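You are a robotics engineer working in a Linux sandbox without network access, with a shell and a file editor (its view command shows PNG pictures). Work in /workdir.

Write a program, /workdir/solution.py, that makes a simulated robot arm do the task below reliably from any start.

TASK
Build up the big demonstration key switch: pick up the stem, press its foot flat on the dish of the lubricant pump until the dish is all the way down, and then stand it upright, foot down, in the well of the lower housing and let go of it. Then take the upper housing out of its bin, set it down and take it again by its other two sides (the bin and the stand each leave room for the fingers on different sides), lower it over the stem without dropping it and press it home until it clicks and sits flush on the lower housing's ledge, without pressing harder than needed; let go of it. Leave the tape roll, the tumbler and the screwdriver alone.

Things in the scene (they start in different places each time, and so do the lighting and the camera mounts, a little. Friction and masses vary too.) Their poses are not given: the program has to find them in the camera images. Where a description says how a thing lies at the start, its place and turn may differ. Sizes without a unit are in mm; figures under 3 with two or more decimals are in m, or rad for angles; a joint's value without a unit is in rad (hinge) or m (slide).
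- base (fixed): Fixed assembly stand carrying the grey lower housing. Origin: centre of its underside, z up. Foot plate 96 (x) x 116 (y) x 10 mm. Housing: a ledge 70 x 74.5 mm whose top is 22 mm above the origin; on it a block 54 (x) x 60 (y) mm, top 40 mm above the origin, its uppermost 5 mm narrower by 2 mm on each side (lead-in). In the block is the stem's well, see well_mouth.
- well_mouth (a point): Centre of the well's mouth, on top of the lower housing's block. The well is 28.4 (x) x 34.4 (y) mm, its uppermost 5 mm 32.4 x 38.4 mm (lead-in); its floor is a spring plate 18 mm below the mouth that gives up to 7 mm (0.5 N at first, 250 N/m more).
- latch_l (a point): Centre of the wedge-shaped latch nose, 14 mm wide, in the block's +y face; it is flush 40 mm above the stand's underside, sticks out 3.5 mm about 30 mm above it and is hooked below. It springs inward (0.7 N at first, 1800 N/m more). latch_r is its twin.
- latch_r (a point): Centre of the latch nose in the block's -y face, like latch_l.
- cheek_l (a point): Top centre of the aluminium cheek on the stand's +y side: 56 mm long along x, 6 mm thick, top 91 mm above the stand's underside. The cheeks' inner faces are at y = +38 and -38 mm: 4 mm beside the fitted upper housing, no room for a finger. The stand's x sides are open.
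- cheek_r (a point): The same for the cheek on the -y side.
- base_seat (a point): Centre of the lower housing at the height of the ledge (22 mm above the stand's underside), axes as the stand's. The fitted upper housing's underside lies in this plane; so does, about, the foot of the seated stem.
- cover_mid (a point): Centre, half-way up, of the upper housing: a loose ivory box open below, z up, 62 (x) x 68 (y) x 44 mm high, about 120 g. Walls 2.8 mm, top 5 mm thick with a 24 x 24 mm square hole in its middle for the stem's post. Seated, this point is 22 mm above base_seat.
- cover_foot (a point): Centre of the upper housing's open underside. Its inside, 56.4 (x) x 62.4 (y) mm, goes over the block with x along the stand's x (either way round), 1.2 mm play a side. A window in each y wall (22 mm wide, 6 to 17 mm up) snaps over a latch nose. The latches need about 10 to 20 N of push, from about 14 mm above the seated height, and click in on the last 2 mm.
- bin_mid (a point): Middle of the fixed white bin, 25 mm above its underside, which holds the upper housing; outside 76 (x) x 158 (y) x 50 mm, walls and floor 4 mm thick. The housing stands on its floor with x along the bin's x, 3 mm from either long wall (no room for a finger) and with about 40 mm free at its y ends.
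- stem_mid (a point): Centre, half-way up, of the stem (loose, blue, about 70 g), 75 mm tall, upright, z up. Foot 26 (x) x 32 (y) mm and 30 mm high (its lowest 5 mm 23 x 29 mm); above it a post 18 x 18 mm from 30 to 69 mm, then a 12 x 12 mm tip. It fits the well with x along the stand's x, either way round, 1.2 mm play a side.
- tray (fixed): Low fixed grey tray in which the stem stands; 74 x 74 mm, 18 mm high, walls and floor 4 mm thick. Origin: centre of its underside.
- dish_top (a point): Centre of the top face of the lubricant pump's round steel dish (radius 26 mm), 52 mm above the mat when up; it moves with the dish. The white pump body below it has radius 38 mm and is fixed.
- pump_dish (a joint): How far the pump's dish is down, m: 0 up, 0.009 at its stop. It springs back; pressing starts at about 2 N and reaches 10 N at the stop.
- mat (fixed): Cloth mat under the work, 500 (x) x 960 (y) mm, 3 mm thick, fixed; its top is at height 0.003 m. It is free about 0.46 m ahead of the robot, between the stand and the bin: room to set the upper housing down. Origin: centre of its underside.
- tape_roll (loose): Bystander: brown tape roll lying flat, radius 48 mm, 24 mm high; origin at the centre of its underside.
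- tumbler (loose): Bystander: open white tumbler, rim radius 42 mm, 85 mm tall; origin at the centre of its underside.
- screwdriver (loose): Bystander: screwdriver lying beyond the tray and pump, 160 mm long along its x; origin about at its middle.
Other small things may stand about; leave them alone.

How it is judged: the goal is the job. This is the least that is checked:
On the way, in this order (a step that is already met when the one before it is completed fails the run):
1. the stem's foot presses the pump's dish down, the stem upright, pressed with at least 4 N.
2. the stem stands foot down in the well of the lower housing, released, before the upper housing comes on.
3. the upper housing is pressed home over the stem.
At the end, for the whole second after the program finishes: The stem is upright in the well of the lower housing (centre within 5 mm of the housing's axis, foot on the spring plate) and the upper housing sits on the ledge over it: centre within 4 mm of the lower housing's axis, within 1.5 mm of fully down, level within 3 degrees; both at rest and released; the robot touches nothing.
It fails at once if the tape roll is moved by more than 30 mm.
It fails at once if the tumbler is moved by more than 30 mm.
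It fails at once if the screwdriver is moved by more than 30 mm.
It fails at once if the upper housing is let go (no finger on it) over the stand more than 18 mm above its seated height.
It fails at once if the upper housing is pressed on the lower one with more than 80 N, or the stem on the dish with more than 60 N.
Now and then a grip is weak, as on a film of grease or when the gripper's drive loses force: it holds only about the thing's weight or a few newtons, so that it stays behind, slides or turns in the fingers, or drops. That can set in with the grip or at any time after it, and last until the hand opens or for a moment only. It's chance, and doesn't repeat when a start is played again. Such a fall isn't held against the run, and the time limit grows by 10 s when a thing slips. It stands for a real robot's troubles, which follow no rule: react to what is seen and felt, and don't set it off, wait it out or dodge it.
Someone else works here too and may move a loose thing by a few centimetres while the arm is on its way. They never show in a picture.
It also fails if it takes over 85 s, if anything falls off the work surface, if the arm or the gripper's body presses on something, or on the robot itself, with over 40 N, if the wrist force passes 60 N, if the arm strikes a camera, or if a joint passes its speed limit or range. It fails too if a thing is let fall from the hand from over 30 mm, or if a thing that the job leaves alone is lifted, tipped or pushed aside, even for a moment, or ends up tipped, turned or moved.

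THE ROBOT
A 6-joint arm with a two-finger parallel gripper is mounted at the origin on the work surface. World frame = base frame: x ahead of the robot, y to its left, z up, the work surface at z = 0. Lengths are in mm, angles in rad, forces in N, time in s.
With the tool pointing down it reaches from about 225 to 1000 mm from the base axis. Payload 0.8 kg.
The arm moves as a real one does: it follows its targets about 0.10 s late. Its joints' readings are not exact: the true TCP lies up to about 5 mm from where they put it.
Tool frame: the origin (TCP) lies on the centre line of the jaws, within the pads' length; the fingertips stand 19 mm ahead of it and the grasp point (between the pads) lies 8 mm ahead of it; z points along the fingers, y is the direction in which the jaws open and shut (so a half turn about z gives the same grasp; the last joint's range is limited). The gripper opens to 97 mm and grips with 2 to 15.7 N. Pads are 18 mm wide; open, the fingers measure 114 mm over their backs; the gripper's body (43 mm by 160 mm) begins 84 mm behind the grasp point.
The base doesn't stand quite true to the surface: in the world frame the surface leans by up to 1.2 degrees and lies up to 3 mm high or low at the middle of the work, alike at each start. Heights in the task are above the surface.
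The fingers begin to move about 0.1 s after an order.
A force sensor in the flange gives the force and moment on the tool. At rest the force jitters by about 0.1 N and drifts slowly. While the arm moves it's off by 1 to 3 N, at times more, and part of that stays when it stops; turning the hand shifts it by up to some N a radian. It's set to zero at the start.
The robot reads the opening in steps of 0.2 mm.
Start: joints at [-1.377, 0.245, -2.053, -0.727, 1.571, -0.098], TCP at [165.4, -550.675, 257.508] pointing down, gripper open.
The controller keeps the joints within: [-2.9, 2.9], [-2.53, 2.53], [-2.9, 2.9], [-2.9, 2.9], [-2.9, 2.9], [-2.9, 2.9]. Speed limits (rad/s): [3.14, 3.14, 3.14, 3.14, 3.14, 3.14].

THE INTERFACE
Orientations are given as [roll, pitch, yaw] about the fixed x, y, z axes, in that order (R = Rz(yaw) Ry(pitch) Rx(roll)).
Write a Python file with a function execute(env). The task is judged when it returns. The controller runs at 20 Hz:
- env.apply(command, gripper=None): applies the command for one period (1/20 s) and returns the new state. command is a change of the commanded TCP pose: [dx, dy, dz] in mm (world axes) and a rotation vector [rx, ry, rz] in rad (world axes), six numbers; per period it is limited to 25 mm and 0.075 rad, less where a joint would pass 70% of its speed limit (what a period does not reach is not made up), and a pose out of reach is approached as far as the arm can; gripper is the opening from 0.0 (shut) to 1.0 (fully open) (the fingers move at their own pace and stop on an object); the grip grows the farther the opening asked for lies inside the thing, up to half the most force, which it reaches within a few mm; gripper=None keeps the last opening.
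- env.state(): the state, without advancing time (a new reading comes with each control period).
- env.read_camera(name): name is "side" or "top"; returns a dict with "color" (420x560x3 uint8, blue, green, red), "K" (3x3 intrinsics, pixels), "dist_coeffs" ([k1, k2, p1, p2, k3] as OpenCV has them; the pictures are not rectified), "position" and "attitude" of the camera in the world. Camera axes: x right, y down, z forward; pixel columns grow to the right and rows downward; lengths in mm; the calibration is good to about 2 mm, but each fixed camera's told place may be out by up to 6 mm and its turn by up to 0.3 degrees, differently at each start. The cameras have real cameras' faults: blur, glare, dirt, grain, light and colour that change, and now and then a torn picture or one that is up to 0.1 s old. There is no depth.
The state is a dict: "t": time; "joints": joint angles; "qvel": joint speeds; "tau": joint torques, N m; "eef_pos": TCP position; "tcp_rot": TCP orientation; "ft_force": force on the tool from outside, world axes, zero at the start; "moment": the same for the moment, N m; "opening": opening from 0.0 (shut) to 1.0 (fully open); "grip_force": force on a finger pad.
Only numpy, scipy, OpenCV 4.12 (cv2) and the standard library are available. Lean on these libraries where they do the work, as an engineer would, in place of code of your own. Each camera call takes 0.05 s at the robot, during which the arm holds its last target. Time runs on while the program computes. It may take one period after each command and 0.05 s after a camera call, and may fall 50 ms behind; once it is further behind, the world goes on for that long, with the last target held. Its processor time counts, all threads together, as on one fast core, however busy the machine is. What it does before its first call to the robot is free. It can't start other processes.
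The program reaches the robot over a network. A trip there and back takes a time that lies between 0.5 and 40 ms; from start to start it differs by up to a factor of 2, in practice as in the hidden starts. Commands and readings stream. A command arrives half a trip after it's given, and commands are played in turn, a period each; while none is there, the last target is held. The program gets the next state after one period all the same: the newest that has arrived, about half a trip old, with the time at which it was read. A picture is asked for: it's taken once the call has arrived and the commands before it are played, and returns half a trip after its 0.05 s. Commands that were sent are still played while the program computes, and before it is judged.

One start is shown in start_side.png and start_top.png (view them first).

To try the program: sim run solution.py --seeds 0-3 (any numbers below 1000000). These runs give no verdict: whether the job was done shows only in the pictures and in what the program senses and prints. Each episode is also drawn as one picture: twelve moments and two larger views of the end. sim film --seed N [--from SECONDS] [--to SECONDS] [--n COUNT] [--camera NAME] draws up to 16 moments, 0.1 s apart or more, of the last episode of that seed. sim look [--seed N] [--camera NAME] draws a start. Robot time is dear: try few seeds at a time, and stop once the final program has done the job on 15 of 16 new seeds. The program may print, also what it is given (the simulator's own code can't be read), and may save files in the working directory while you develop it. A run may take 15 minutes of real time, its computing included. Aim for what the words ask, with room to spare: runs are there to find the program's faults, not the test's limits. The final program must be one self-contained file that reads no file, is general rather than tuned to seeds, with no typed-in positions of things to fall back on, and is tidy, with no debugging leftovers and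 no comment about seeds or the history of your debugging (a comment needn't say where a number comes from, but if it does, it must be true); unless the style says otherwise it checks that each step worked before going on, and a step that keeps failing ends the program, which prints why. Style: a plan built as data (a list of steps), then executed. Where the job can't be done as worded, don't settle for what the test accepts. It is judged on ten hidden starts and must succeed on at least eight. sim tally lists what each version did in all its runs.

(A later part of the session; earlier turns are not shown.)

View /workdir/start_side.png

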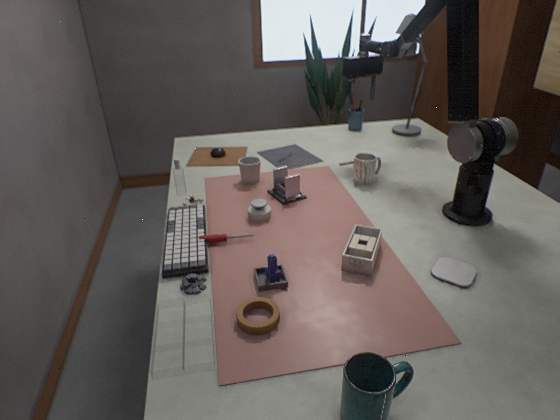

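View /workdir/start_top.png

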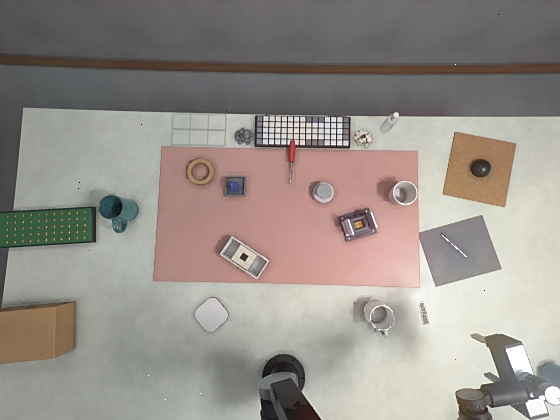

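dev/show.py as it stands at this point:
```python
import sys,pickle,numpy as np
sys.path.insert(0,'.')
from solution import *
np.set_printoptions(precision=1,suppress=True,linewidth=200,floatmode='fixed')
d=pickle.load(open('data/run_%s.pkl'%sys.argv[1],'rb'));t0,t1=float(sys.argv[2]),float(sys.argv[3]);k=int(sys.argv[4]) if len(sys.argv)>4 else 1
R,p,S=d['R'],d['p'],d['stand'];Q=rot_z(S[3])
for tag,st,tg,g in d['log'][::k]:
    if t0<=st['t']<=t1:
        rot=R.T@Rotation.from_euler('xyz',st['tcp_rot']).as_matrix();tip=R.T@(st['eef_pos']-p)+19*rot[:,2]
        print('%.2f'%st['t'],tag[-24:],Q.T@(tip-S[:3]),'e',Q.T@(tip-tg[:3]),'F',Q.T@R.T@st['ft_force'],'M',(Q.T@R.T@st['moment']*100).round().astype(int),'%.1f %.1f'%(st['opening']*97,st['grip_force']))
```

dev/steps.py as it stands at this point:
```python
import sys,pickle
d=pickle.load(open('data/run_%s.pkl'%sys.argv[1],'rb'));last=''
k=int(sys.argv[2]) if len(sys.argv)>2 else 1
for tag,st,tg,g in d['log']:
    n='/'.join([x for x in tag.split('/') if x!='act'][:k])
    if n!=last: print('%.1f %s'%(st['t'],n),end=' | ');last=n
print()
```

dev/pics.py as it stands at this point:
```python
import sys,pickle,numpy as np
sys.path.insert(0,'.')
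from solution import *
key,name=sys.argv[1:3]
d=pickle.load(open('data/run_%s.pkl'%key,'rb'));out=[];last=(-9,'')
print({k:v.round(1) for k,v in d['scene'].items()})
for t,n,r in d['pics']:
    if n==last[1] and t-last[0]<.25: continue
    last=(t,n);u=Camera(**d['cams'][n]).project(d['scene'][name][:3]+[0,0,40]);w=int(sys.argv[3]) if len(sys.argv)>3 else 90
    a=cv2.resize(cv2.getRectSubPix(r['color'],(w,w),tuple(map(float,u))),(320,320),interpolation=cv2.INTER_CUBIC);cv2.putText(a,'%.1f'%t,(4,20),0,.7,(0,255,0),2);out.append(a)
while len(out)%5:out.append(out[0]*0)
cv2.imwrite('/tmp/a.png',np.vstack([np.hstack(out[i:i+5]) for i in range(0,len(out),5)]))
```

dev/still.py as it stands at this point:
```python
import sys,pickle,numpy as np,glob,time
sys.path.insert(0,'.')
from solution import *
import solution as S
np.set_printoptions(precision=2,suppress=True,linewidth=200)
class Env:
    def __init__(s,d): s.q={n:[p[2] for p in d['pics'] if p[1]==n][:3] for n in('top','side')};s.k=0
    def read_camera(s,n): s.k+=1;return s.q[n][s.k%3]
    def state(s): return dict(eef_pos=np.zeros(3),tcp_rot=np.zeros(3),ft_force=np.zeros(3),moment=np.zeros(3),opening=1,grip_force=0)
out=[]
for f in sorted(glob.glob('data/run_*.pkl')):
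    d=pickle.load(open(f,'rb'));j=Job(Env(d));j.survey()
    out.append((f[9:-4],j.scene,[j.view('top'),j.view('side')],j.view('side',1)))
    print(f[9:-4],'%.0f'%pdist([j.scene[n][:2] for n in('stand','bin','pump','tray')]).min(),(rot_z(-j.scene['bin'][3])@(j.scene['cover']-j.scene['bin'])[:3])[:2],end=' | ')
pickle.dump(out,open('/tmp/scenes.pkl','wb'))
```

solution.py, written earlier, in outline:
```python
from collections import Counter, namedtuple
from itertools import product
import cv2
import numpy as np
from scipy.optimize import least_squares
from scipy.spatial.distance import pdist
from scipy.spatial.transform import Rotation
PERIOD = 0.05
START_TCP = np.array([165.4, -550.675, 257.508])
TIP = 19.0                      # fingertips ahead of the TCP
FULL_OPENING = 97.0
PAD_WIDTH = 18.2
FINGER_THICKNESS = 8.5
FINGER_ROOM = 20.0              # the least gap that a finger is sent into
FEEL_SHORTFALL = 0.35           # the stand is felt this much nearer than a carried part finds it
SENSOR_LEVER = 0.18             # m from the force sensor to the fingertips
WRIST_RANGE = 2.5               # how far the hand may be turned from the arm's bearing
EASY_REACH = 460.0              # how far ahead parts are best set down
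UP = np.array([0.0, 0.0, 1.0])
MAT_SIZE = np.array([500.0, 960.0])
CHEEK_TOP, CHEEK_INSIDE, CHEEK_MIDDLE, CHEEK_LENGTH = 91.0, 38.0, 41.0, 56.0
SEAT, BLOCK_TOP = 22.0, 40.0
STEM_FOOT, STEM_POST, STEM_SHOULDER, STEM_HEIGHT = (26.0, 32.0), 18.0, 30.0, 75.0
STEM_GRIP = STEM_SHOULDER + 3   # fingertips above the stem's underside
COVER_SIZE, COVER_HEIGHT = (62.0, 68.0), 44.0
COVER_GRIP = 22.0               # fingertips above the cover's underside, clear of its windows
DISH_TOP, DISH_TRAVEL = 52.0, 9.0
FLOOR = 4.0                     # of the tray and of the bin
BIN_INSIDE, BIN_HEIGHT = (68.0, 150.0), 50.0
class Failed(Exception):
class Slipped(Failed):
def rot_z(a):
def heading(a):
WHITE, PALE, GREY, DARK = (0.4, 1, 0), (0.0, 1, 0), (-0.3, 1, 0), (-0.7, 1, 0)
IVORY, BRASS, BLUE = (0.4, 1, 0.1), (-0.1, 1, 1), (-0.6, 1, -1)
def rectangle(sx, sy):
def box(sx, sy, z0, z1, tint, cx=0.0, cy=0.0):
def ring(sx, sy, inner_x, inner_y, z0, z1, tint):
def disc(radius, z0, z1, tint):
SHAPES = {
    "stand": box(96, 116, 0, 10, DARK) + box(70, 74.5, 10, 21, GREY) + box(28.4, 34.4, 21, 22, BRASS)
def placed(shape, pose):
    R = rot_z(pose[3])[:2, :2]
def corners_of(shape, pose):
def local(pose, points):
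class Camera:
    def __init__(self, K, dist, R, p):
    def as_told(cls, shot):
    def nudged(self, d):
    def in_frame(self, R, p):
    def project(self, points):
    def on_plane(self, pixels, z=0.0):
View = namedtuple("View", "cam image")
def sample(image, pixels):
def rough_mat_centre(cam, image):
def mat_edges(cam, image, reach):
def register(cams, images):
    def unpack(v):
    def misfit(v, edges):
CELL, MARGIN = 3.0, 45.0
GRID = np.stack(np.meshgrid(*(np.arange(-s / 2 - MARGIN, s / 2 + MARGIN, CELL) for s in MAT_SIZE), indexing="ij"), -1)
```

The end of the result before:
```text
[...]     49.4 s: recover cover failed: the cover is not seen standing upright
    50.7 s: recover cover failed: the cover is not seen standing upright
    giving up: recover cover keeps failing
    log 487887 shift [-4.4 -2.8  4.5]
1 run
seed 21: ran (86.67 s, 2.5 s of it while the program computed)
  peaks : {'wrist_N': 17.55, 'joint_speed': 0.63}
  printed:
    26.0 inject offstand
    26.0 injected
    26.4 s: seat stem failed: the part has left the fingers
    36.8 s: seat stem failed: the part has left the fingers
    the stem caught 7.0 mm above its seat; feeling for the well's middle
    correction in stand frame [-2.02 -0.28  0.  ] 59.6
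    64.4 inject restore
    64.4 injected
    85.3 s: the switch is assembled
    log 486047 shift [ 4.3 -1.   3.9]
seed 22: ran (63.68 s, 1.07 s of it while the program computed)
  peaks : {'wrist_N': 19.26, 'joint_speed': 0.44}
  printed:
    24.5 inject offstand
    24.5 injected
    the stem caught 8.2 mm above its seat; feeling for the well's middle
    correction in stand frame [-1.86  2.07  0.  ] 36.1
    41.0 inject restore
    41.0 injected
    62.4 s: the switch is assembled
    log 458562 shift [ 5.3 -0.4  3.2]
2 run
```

```bash
cd /workdir && python3 dev/show.py 487887 40 44.2 3 | cut -c1-135; python3 dev/steps.py 486047 2; python3 dev/show.py 486047 25.5 26.6 2; python3 dev/show.py 486047 35.4 37 2;  python3 dev/show.py 486047 2.8 9.2 3 | cut -c1-135; python3 dev/pics.py 487887 bin 130
```

View /tmp/a.png

```text
40.07 free_cover/settle [-55.6 321.6  58.6] e [1.0 0.2 0.6] F [-1.2 -0.3 -0.8] M [ 0 -1  1] 0.6 0.0
40.22 free_cover/settle [-56.2 321.5  58.4] e [0.4 0.2 0.4] F [-1.3 -0.2 -0.4] M [ 0 -1  2] 0.6 0.0
40.37 free_cover/tare [-56.4 321.5  58.3] e [0.2 0.1 0.3] F [-1.1 -0.4 -0.3] M [ 0 -2  1] 0.6 0.0
40.52 free_cover/ease [-56.5 321.4  58.3] e [0.2 0.1 0.9] F [-0.6 -0.1 -0.4] M [ 1 -2  0] 0.6 0.0
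40.67 free_cover/ease [-56.3 321.5  57.5] e [0.3 0.2 1.9] F [-0.9 -0.5 -0.4] M [ 0 -1  1] 0.6 0.0
40.82 free_cover/ease [-56.5 321.4  55.1] e [0.1 0.0 1.3] F [-1.1 -0.1 -0.7] M [ 1 -2  1] 0.6 0.0
40.97 free_cover/ease [-56.6 321.3  53.1] e [ 0.1 -0.0  1.1] F [-1.0  0.6 -0.0] M [ 1 -1  0] 0.6 0.0
41.12 free_cover/ease [-56.5 321.3  51.3] e [ 0.1 -0.0  1.1] F [-1.6  0.1 -0.5] M [ 0 -2  0] 0.6 0.0
41.27 free_cover/ease [-56.5 321.3  49.4] e [ 0.1 -0.1  1.0] F [-1.3 -0.0 -0.4] M [ 1 -2  1] 0.6 0.0
41.42 free_cover/ease [-56.5 321.3  47.6] e [ 0.1 -0.1  1.0] F [-0.9 -0.2 -0.3] M [ 0 -1  0] 0.6 0.0
41.57 free_cover/ease [-56.5 321.2  45.8] e [ 0.1 -0.1  1.0] F [-1.2 -0.1 -0.2] M [ 0 -1  1] 0.6 0.0
41.72 free_cover/ease [-56.5 321.2  44.0] e [ 0.1 -0.1  1.0] F [-1.7  0.3 -0.9] M [ 0 -2  1] 0.6 0.0
41.87 free_cover/ease [-56.5 321.2  42.2] e [ 0.1 -0.1  1.0] F [-1.4 -0.5 -0.4] M [ 1 -1  1] 0.6 0.0
42.02 free_cover/creep [-56.6 321.3  40.4] e [ 0.0 -1.9  0.4] F [-1.2 -0.4 -0.6] M [ 0 -3  1] 0.6 0.0
42.17 free_cover/creep [-59.3 323.7  38.8] e [-2.6 -5.3 -1.2] F [-1.0 -0.2  0.3] M [-4 -7  1] 0.6 0.2
42.32 free_cover/creep [-59.2 329.8  38.8] e [-2.4 -4.9 -1.2] F [-1.9 -0.3 -0.3] M [-7  1  2] 0.6 0.2
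42.47 free_cover/creep [-58.0 336.5  39.5] e [-1.0 -4.0 -0.5] F [-1.2 -0.5 -0.6] M [-7 -1  1] 0.6 0.2
42.62 free_cover/creep [-57.4 342.6  39.8] e [-0.4 -3.6 -0.2] F [-1.7 -0.6 -0.1] M [-7 -1  2] 0.6 0.2
42.77 free_cover/creep [-57.2 348.5  39.9] e [-0.1 -3.5 -0.1] F [-1.5 -1.1 -0.6] M [-8 -1  1] 0.6 0.2
42.92 free_cover/creep [-57.2 354.2  40.0] e [ 0.0 -1.5 -0.0] F [-1.7 -0.6 -0.1] M [-5  0  2] 0.6 0.2
43.07 ook_around/travel/follow [-57.5 355.7  39.7] e [-0.3 -0.1 -6.0] F [-0.5  0.2 -0.2] M [ 1 -2  0] 0.6 0.0
43.22 ook_around/travel/follow [-59.3 354.3  47.7] e [ -2.1  -1.4 -21.1] F [-0.2 -0.6 -1.2] M [ 0 -6  2] 0.6 0.1
43.37 ook_around/travel/follow [-58.9 355.2  75.7] e [ -1.7  -0.5 -22.1] F [-2.2 -0.4  0.3] M [ 0 -2  0] 0.6 0.0
43.52 ook_around/travel/follow [-58.2 356.2 103.2] e [ -1.8   4.2 -12.9] F [-0.9 -0.7  0.3] M [ 1 -3  1] 0.6 0.0
43.67 ook_around/travel/follow [-53.2 346.4 120.9] e [-3.7 28.3 -5.9] F [-2.3  1.8 -0.4] M [10 -2  1] 0.6 0.0
43.82 ook_around/travel/follow [-43.5 300.9 133.0] e [-5.5 39.2 -8.5] F [-1.7 -0.4  0.3] M [ 2 -1  1] 0.6 0.0
43.97 ook_around/travel/follow [-31.5 244.1 148.1] e [-5.0 38.9 -8.2] F [-1.2 -1.4 -2.8] M [ 0 -1  1] 0.6 0.0
44.12 ook_around/travel/follow [-19.4 187.3 163.2] e [-4.5 38.6 -7.8] F [-1.0 -0.1 -1.1] M [ 0 -1  1] 0.6 0.0
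2.1 feel_stand/travel | 4.4 feel_stand/rise_to | 4.8 feel_stand/creep | 5.7 feel_stand/follow | 6.0 feel_stand/set_gap | 6.7 feel_stand/follow | 7.0 feel_stand/tare | 7.2 feel_stand/set_gap | 7.7 feel_stand/wait | 7.9 feel_stand/follow | 8.3 feel_stand/set_gap | 8.6 feel_stand/lower | 9.7 take_stem/hover_over | 10.8 take_stem/reach_down | 13.4 take_stem/square_stem | 16.5 grease_stem/bring | 18.8 grease_stem/ease | 20.9 grease_stem/wait | 21.2 grease_stem/ease | 22.1 grease_stem/let_go | 22.4 grease_stem/follow | 22.6 grease_stem/square_stem | 26.0 seat_stem/lower_stem | 26.4 recover_stem/clear_hand | 27.0 recover_stem/find_stem | 29.1 take_stem/hover_over | 30.3 take_stem/reach_down | 32.9 take_stem/square_stem | 36.4 seat_stem/lower_stem | 36.8 recover_stem/clear_hand | 37.4 recover_stem/find_stem | 39.4 take_stem/hover_over | 40.6 take_stem/reach_down | 43.2 take_stem/square_stem | 46.5 seat_stem/lower_stem | 50.5 seat_stem/fw | 59.6 seat_stem/lower_stem | 63.4 seat_stem/let_go | 63.7 seat_stem/rise_to | 64.4 take_cover/hover_over | 66.1 take_cover/reach_down | 67.7 take_cover/take | 68.9 set_cover_down/put_down | 73.3 retake_cover/follow | 74.9 retake_cover/reach_down | 76.1 retake_cover/take | 76.7 lower_cover/bring | 78.4 lower_cover/lower | 80.2 lower_cover/ease | 81.4 lower_cover/let_go | 81.7 press_cover/follow | 82.1 press_cover/set_gap | 82.5 press_cover/tare | 82.7 press_cover/ease | 84.6 withdraw/rise_to | 
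25.57 m/take/grip/set_gap/wait [ 212.9 -211.5   86.4] e [0.2 0.1 1.4] F [ 0.4 -0.0  0.0] M [ 0  0 -2] 52.0 0.0
25.68 e_stem/take/grip/set_gap [ 212.9 -211.3   86.4] e [0.2 0.3 1.4] F [ 0.6 -0.2 -0.1] M [ 1  0 -3] 42.8 0.0
25.77 e_stem/take/grip/set_gap [ 212.9 -211.3   86.4] e [0.2 0.4 1.4] F [ 0.2 -0.2 -0.2] M [ 1  1 -2] 28.6 0.0
25.88 e_stem/take/grip/set_gap [ 212.8 -211.3   85.8] e [0.1 0.3 0.8] F [ 0.1 -0.2  0.4] M [ 2 -6 -1] 18.0 7.8
25.98 em/square_stem/take/grip [ 212.9 -211.3   85.5] e [0.1 0.3 0.5] F [-0.1 -0.1  1.0] M [ 0  8 -1] 18.0 7.8
26.07 stem/bring/travel/follow [ 212.6 -211.3   85.3] e [-0.1  0.3 -6.3] F [0.7 0.2 1.0] M [  5 -10  -1] 18.0 3.0
26.18 stem/bring/travel/follow [ 210.6 -211.7   86.5] e [ -2.1  -0.0 -20.3] F [ 0.8 -0.8 -1.2] M [ 2 -2 -3] 18.0 2.5
26.27 stem/bring/travel/follow [ 210.2 -211.7  101.6] e [ -2.5  -0.0 -27.1] F [-0.9 -0.5 -0.9] M [-3  3 -1] 18.0 2.5
26.38 stem/bring/travel/follow [ 211.7 -211.3  124.3] e [ -1.1   0.4 -19.6] F [0.3 0.5 0.6] M [ 0  0 -3] 13.4 0.0
26.48 ver_stem/clear_hand/wait [ 213.4 -210.9  140.4] e [ 0.6  0.8 -3.5] F [ 1.0 -0.3  1.8] M [ 3 -1 -1] 1.9 0.0
26.57 ver_stem/clear_hand/wait [ 213.1 -210.9  142.8] e [ 0.3  0.7 -1.1] F [ 0.5  0.2 -0.3] M [-1  0 -2] 0.6 0.0
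35.41 /square_stem/take/settle [ 208.7 -210.4   81.8] e [-1.6  0.2 -3.2] F [-1.9  0.3 -0.4] M [-2 -7  0] 52.0 0.0
35.51 /square_stem/take/settle [ 208.9 -210.3   82.9] e [-1.5  0.3 -2.1] F [-2.6  0.5  0.2] M [ 0 -7  2] 52.0 0.0
35.61 /square_stem/take/settle [ 208.9 -210.3   83.5] e [-1.4  0.3 -1.5] F [-2.4  0.1  0.1] M [ 0 -5  2] 52.0 0.0
35.71 /square_stem/take/settle [ 209.0 -210.3   83.8] e [-1.4  0.3 -1.2] F [-2.6  0.1  0.5] M [ 1 -5  2] 52.0 0.0
35.81 /square_stem/take/settle [ 209.0 -210.3   83.9] e [-1.4  0.3 -1.1] F [-2.6  0.2  0.2] M [ 0 -5  2] 52.0 0.0
35.91 m/take/grip/set_gap/wait [ 209.0 -210.3   83.9] e [-1.4  0.3 -1.1] F [-2.6  0.3  0.1] M [ 0 -5  2] 52.0 0.0
36.01 m/take/grip/set_gap/wait [ 209.4 -210.3   84.2] e [-1.0  0.3 -0.8] F [-2.7 -0.1 -0.3] M [ 0 -6  2] 48.7 0.0
36.11 e_stem/take/grip/set_gap [ 209.9 -210.2   84.7] e [-0.4  0.4 -0.3] F [-2.7 -0.1 -0.1] M [-1 -7  3] 35.9 0.0
36.21 e_stem/take/grip/set_gap [ 210.1 -210.2   84.8] e [-0.3  0.4 -0.2] F [-2.5 -1.0  0.1] M [-18  -6   2] 21.3 0.3
36.31 e_stem/take/grip/set_gap [ 210.1 -210.1   84.8] e [-0.3  0.5 -0.2] F [-2.5  0.1 -0.3] M [-3 -6  2] 18.0 7.8
36.41 stem/bring/travel/follow [ 210.1 -210.1   84.8] e [-0.3  0.5 -2.3] F [-2.0  0.1 -0.2] M [ -5 -13   1] 18.0 7.8
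36.51 stem/bring/travel/follow [ 209.3 -210.2   87.3] e [ -1.1   0.4 -10.7] F [-2.3 -0.4 -0.5] M [-3 -6  2] 18.0 2.9
36.61 stem/bring/travel/follow [ 209.3 -210.2   98.6] e [ -1.1   0.4 -18.8] F [-2.7  0.8 -1.1] M [-5 -7  1] 18.0 2.9
36.71 stem/bring/travel/follow [ 209.8 -209.9  118.7] e [ -0.6   0.7 -18.1] F [-2.4  0.2 -0.7] M [ 1 -7  2] 18.0 2.8
36.81 ver_stem/clear_hand/wait [ 211.2 -209.6  139.3] e [ 0.8  1.0 -4.1] F [-2.9 -0.7  0.8] M [ 0 -5  2] 2.9 0.0
36.91 ver_stem/clear_hand/wait [ 211.9 -209.5  146.9] e [1.5 1.2 3.6] F [-1.2  0.5  0.1] M [-1 -5  1] 0.6 0.0
2.88 feel_stand/travel/follow [ -81.3 -575.8  197.7] e [ -4.3 -39.6   6.2] F [ 0.6 -0.3 -2.1] M [ 0  1 -3] 2.3 0.0
3.02 feel_stand/travel/follow [ -72.9 -514.7  189.1] e [ -3.9 -39.6   6.2] F [-1.7  2.5 -1.0] M [ 3  0 -3] 0.6 0.0
3.17 feel_stand/travel/follow [ -64.1 -453.8  183.6] e [ -3.2 -39.6   9.4] F [ 1.9 -0.3 -0.8] M [ 1  0 -2] 0.6 0.0
3.33 feel_stand/travel/follow [ -55.8 -392.5  175.6] e [ -3.0 -39.5  10.2] F [ 1.0 -2.3  0.2] M [-1  1 -4] 0.6 0.0
3.48 feel_stand/travel/follow [ -52.5 -331.3  163.5] e [ -7.8 -39.2   6.8] F [-0.1  1.5 -0.0] M [ 1  3 -4] 0.6 0.0
3.62 feel_stand/travel/follow [ -44.1 -270.8  155.0] e [ -7.5 -39.8   7.0] F [ 0.2 -0.8 -2.1] M [ 1  1 -5] 0.6 0.0
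3.77 feel_stand/travel/follow [ -35.7 -210.1  146.5] e [ -7.1 -40.2   7.2] F [ 0.7 -1.9 -0.2] M [ 4  1 -5] 0.6 0.0
3.92 feel_stand/travel/follow [ -26.5 -149.1  138.6] e [ -6.0 -40.2   8.0] F [-2.2 -0.7  0.5] M [ 3 -1 -4] 0.6 0.0
4.08 feel_stand/travel/follow [-18.0 -88.2 130.2] e [ -5.6 -40.3   8.3] F [ 0.2 -3.6  1.8] M [ 4  0 -4] 0.6 0.0
4.22 feel_stand/travel/follow [ -9.8 -28.8 121.9] e [ -3.9 -29.8   7.0] F [ 2.4 -0.2 -0.1] M [ 9  1 -6] 0.6 0.0
4.38 eel_stand/rise_to/follow [ -5.4   6.4 116.4] e [-1.0 -6.8  5.4] F [1.0 0.7 0.8] M [11  1 -6] 0.6 0.0
4.53 eel_stand/rise_to/follow [ -3.9  12.1 108.3] e [ 0.4 -1.1 16.2] F [ 1.7 -2.1  1.8] M [ 4  0 -4] 0.6 0.0
4.67 eel_stand/rise_to/follow [-0.7 13.9 87.6] e [ 3.6  0.8 14.4] F [ 0.9 -0.3 -0.4] M [ 4  0 -5] 0.6 0.0
4.83 feel_stand/creep [-2.7 13.1 72.6] e [ 1.7 -2.0  1.5] F [ 1.5 -1.2 -0.5] M [ 1  3 -6] 0.6 0.0
4.97 feel_stand/creep [-4.6 15.4 71.4] e [-0.3 -2.6  0.2] F [ 1.0 -0.3  0.4] M [ 3  1 -5] 0.6 0.0
5.12 feel_stand/creep [-6.3 17.7 70.3] e [-2.0 -3.2 -0.8] F [ 1.2 -0.4  0.4] M [ 3  3 -7] 0.6 0.0
5.28 feel_stand/creep [-5.4 21.4 70.7] e [-1.1 -2.4 -0.4] F [ 0.5 -0.6 -0.3] M [ 2  0 -3] 0.6 0.0
5.42 feel_stand/creep [-4.7 24.8 71.0] e [-0.4 -2.0 -0.2] F [ 0.7 -0.8  0.9] M [ 4  0 -5] 0.6 0.0
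5.58 feel_stand/creep [-4.5 27.9 71.0] e [-0.2 -1.8 -0.1] F [ 0.4 -0.6  0.3] M [ 3  1 -5] 0.6 0.0
5.72 feel_stand/follow [-4.4 28.7 70.9] e [-0.1  2.0 -0.3] F [-0.5 -6.7  3.6] M [-99  23   1] 0.6 3.0
5.88 feel_stand/follow [-4.4 28.7 70.9] e [-0.1  4.9 -0.3] F [ 0.2 -6.5  2.6] M [-93  17  -1] 0.6 2.8
6.03 feel_stand/set_gap/wait [-4.5 27.9 70.6] e [-0.1  5.2 -0.6] F [ 0.7 -1.2  0.2] M [ 4  0 -5] 0.6 0.0
6.17 feel_stand/set_gap [-5.1 25.3 69.2] e [-0.8  2.6 -1.9] F [ 0.1 -0.9  0.1] M [ 4  1 -5] 16.5 0.0
6.33 feel_stand/set_gap [-5.0 23.6 68.8] e [-0.7  0.8 -2.4] F [ 0.5 -1.3 -0.4] M [ 3  0 -4] 38.6 0.0
6.47 feel_stand/set_gap [-4.5 23.1 70.2] e [-0.2  0.3 -1.0] F [ 1.1 -1.2 -0.1] M [ 2  1 -6] 61.0 0.0
6.62 feel_stand/set_gap [-4.3 22.9 70.9] e [ 0.0  0.1 -0.3] F [ 0.6 -1.0 -0.5] M [ 2  3 -4] 82.9 0.0
6.78 feel_stand/follow [-4.3 22.8 71.0] e [ 0.0 -7.2 -0.1] F [ 0.6 -1.0 -0.1] M [ 2  1 -5] 87.9 0.0
6.92 feel_stand/follow [-3.9 30.1 73.6] e [  0.5 -10.7   2.5] F [ 0.9 -0.5 -0.9] M [ 1  2 -6] 88.1 0.0
7.08 feel_stand/tare [-3.1 39.2 73.9] e [ 1.2 -1.6  2.8] F [ 1.4 -1.6 -0.5] M [ 6  2 -7] 88.1 0.0
7.22 feel_stand/set_gap/wait [-4.2 40.0 72.0] e [ 0.1 -0.8  0.9] F [ 1.4 -0.6  0.2] M [ 3  2 -5] 88.1 0.0
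7.38 feel_stand/set_gap [-4.3 40.4 71.4] e [-0.0 -0.4  0.3] F [ 1.7 -1.3  0.2] M [ 2  2 -7] 72.0 0.0
7.53 feel_stand/set_gap [-0.8 40.1 72.1] e [ 3.5 -0.7  0.9] F [16.8 -2.7 -7.9] M [ -25 -262   -8] 57.0 7.8
7.67 feel_stand/wait [-0.5 40.1 72.1] e [ 3.8 -0.7  0.9] F [17.0 -3.1 -6.9] M [ -33 -264   -8] 56.4 7.8
7.83 feel_stand/wait [-0.5 40.1 72.1] e [ 3.9 -0.7  0.9] F [16.8 -3.5 -6.9] M [ -32 -265   -8] 56.4 7.8
7.97 feel_stand/follow [-2.7 41.6 71.5] e [ 0.8  0.8 -6.1] F [ 1.4 -0.3  0.0] M [ 3  0 -4] 63.9 0.0
8.12 feel_stand/follow [-4.5 39.9 78.7] e [ -3.4  -0.9 -18.0] F [ 6.3 -0.7 -5.0] M [ -4 -96  -4] 64.5 2.9
8.28 feel_stand/set_gap/wait [-3.1 41.9 97.8] e [-2.9  1.1 -5.3] F [ 2.3 -0.5  0.2] M [ 2  2 -6] 64.5 0.0
8.43 feel_stand/set_gap [ -2.4  42.5 102.4] e [-2.2  1.7 -0.7] F [ 1.3 -1.1 -0.6] M [ 3  2 -6] 55.3 0.0
8.57 feel_stand/set_gap [ -1.8  41.7 102.4] e [-1.5  1.0 -0.8] F [ 1.3 -1.2 -0.1] M [ 3  1 -7] 41.1 0.0
8.72 feel_stand/lower/creep [ -1.1  40.9 102.4] e [-0.8  0.2  1.3] F [ 0.8 -1.0 -0.8] M [ 2  2 -6] 40.1 0.0
8.88 feel_stand/lower/creep [  0.0  41.1 103.1] e [0.3 0.4 4.1] F [ 0.7 -1.1 -0.6] M [ 1  2 -5] 39.9 0.0
9.03 feel_stand/lower/creep [  0.8  41.5 102.2] e [1.1 0.8 5.3] F [ 1.0 -0.8 -0.2] M [ 2  1 -3] 39.9 0.0
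9.18 feel_stand/lower/creep [ 1.0 41.6 98.4] e [1.2 0.8 3.7] F [1.5 0.3 0.4] M [ 3  1 -6] 39.9 0.0
{'stand': array([-149.5, -161.9,    0. ,    2.7]), 'bin': array([-48.8, 184. ,   0. ,   2.7]), 'cover': array([-69.2, 134.6,   4. ,   1.1]), 'pump': array([104.6,  88.7,   0. ,   0. ]), 'tray': array([ 79.8, -64.5,   0. ,   1.5]), 'stem': array([-149.7, -162.1,   22. ,   -2. ])}
```

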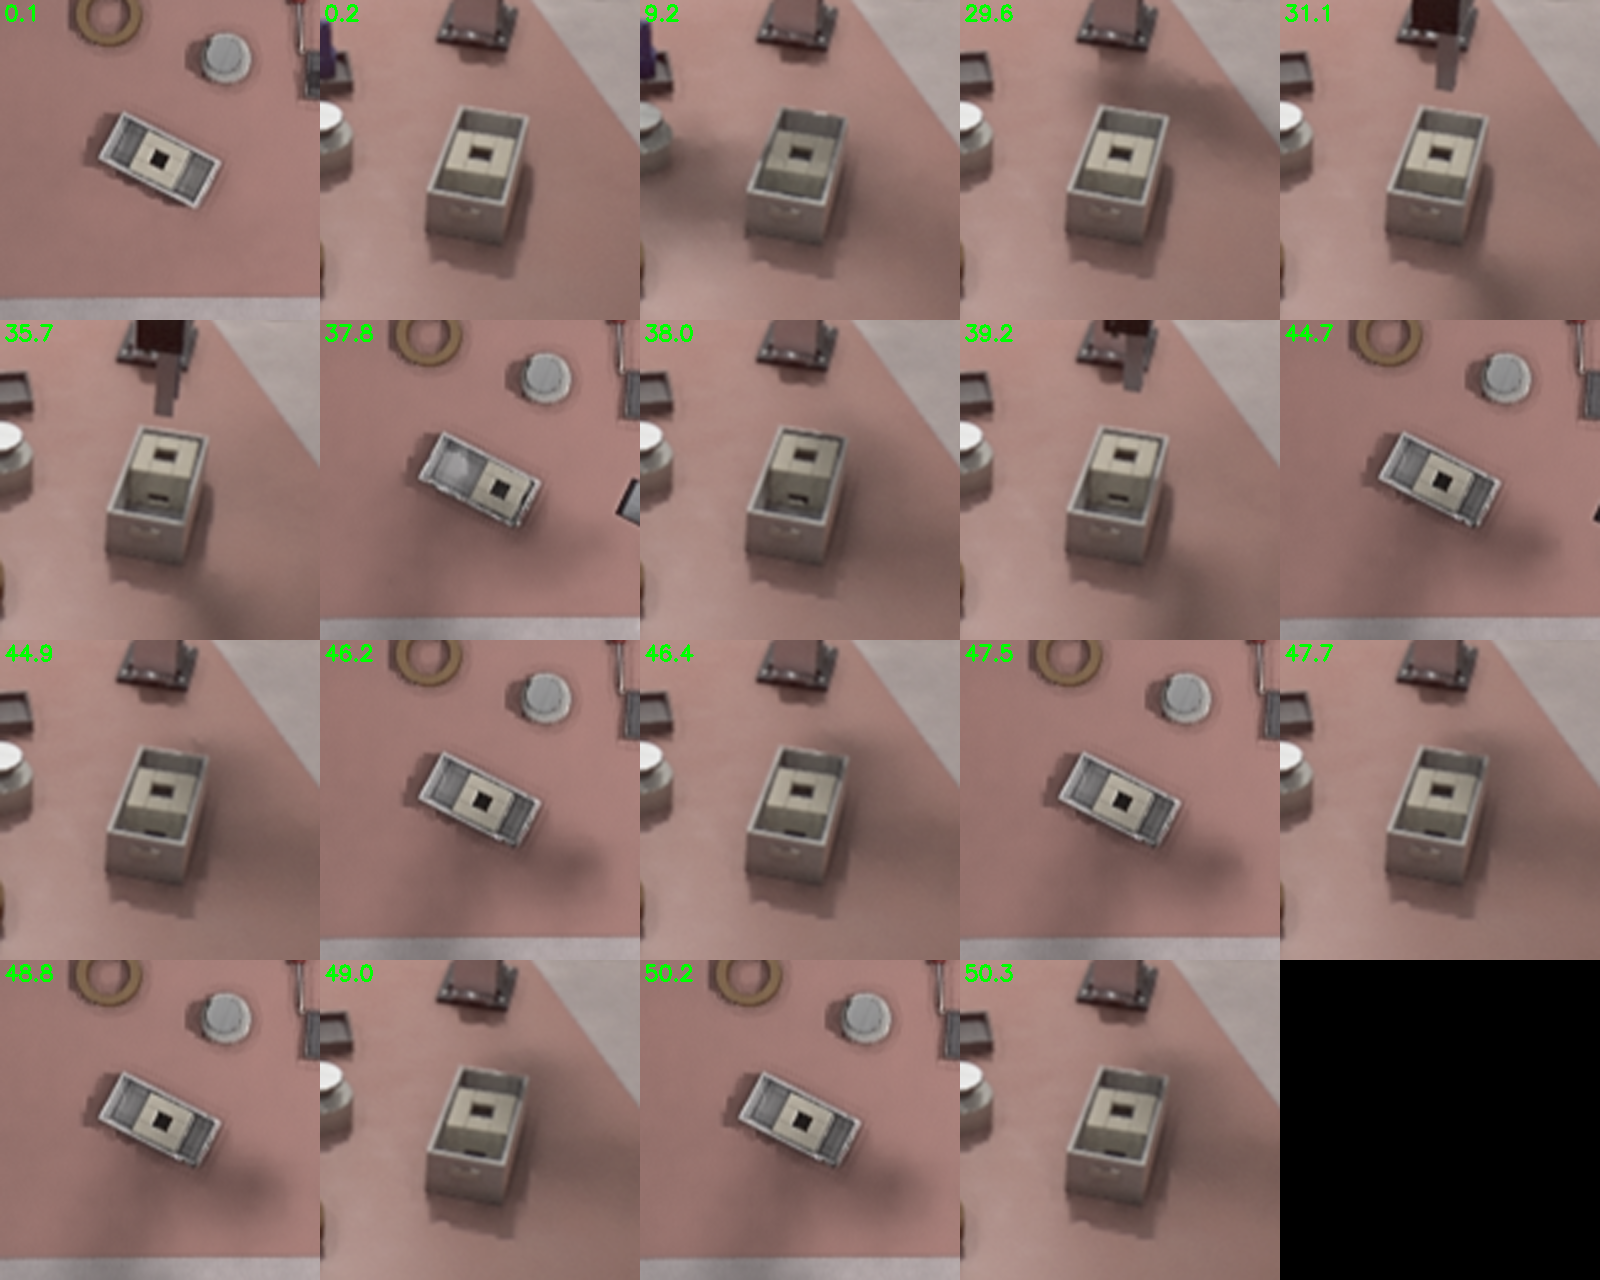

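```bash
cd /workdir && OPENBLAS_NUM_THREADS=1 python3 dev/still.py >/dev/null; cat > dev/fc.py <<'E'
import sys,pickle,numpy as np,time
sys.path.insert(0,'.')
from solution import *
np.set_printoptions(precision=1,suppress=True,linewidth=200)
D=pickle.load(open('/tmp/scenes.pkl','rb'))
def late(k,t0):
    d=pickle.load(open('data/run_%s.pkl'%k,'rb'))
    return [View(Camera(**d['cams'][n]),np.median([r['color'] for t,m,r in d['pics'] if m==n and t0<t<t0+.6],0).astype(np.float32)) for n in('top','side')]
S={k:sc for k,sc,_,_ in D}
extra=[('487887',S['487887'],late('487887',t),None) for t in(37.7,44.6,46.1)]+[('486774',{**S['486774']},late('486774',79.2),None)]
for k,sc,V,_ in D+extra:
    j=Job(None);j.scene=dict(sc);j.look_around=lambda n:(V,near(sc[n],220));t=time.process_time()
    try:j.find_cover();e=j.scene['cover']-sc['cover'];e[3]=np.degrees((e[3]+np.pi/2)%np.pi-np.pi/2)
    except Failed as w:print(k,w);continue
    if np.abs(e).max()>1.5 or j.cover_on:print(k,e,j.cover_on,'%.2f'%(time.process_time()-t))
    j=Job(None);j.scene=dict(sc);j.look_around=lambda n:(V,near(sc[n],220))
    if _ is None: continue
    j.find_stem();e=j.scene['stem']-sc['stem'];e[3]=np.degrees((e[3]+np.pi/4)%(np.pi/2)-np.pi/4)
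    if np.abs(e[:3]).max()>2 or abs(e[3])>10 or 'lying stem' in j.scene:print(k,'stem',e,'lying stem' in j.scene)
E
OPENBLAS_NUM_THREADS=1 python3 dev/fc.py
```

```text
450936 the cover is not seen standing upright
454328 the cover is not seen standing upright
455423 the cover is not seen standing upright
455516 the cover is not seen standing upright
455943 the cover is not seen standing upright
457832 the cover is not seen standing upright
458199 the cover is not seen standing upright
458529 the cover is not seen standing upright
458562 the cover is not seen standing upright
458901 the cover is not seen standing upright
459277 the cover is not seen standing upright
460012 the cover is not seen standing upright
461413 the cover is not seen standing upright
461752 the cover is not seen standing upright
464176 the cover is not seen standing upright
464331 the cover is not seen standing upright
464404 the cover is not seen standing upright
464749 the cover is not seen standing upright
465262 the cover is not seen standing upright
465533 the cover is not seen standing upright
465729 the cover is not seen standing upright
465820 the cover is not seen standing upright
466368 the cover is not seen standing upright
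466414 the cover is not seen standing upright
468128 the cover is not seen standing upright
469016 the cover is not seen standing upright
469020 the cover is not seen standing upright
469456 the cover is not seen standing upright
471214 the cover is not seen standing upright
471302 the cover is not seen standing upright
471584 the cover is not seen standing upright
472559 the cover is not seen standing upright
473835 the cover is not seen standing upright
474368 the cover is not seen standing upright
475018 the cover is not seen standing upright
476764 the cover is not seen standing upright
478859 the cover is not seen standing upright
480082 the cover is not seen standing upright
481411 the cover is not seen standing upright
481898 the cover is not seen standing upright
486047 the cover is not seen standing upright
486231 the cover is not seen standing upright
486774 the cover is not seen standing upright
487701 the cover is not seen standing upright
487887 the cover is not seen standing upright
488691 the cover is not seen standing upright
490889 the cover is not seen standing upright
490904 the cover is not seen standing upright
491253 the cover is not seen standing upright
491574 the cover is not seen standing upright
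491856 the cover is not seen standing upright
492222 the cover is not seen standing upright
492798 the cover is not seen standing upright
493066 the cover is not seen standing upright
493182 the cover is not seen standing upright
495261 the cover is not seen standing upright
487887 [-14.  -30.9   0.    0.1] False 0.50
487887 the cover is not seen standing upright
487887 the cover is not seen standing upright
numpy/_core/fromnumeric.py:3860: RuntimeWarning: Mean of empty slice.
  return _methods._mean(a, axis=axis, dtype=dtype,
numpy/_core/_methods.py:144: RuntimeWarning: invalid value encountered in scalar divide
  ret = ret.dtype.type(ret / rcount)
Traceback (most recent call last):
  File "/workdir/dev/fc.py", line 13, in <module>
    try:j.find_cover();e=j.scene['cover']-sc['cover'];e[3]=np.degrees((e[3]+np.pi/2)%np.pi-np.pi/2)
        ~~~~~~~~~~~~^^
  File "/workdir/solution.py", line 763, in find_cover
    pose = search(views, [("cover", 0)], COVER_HEIGHT, HALF_TURN[:8], allowed)[0][1]
           ~~~~~~^^^^^^^^^^^^^^^^^^^^^^^^^^^^^^^^^^^^^^^^^^^^^^^^^^^^^^^^^^^^^
  File "/workdir/solution.py", line 282, in search
    plan, side_tints = tints_of(top, height), tints_of(side)
                                              ~~~~~~~~^^^^^^
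  File "/workdir/solution.py", line 240, in tints_of
    inner = plan_view(view.cam, view.image, 0.0)[rim:-rim, rim:-rim].astype(np.uint8)
            ~~~~~~~~~^^^^^^^^^^^^^^^^^^^^^^^^^^^
  File "/workdir/solution.py", line 234, in plan_view
    return sample(image, cam.project(np.dstack([GRID, np.full(GRID.shape[:2], z)])))
  File "/workdir/solution.py", line 160, in sample
    return cv2.remap(image, pixels[..., 0], pixels[..., 1], cv2.INTER_LINEAR, borderMode=cv2.BORDER_REPLICATE)
           ~~~~~~~~~^^^^^^^^^^^^^^^^^^^^^^^^^^^^^^^^^^^^^^^^^^^^^^^^^^^^^^^^^^^^^^^^^^^^^^^^^^^^^^^^^^^^^^^^^^
cv2.error: OpenCV(4.12.0) :-1: error: (-5:Bad argument) in function 'remap'
> Overload resolution failed:
>  - src is not a numpy array, neither a scalar
>  - Expected Ptr<cv::UMat> for argument 'src'
```

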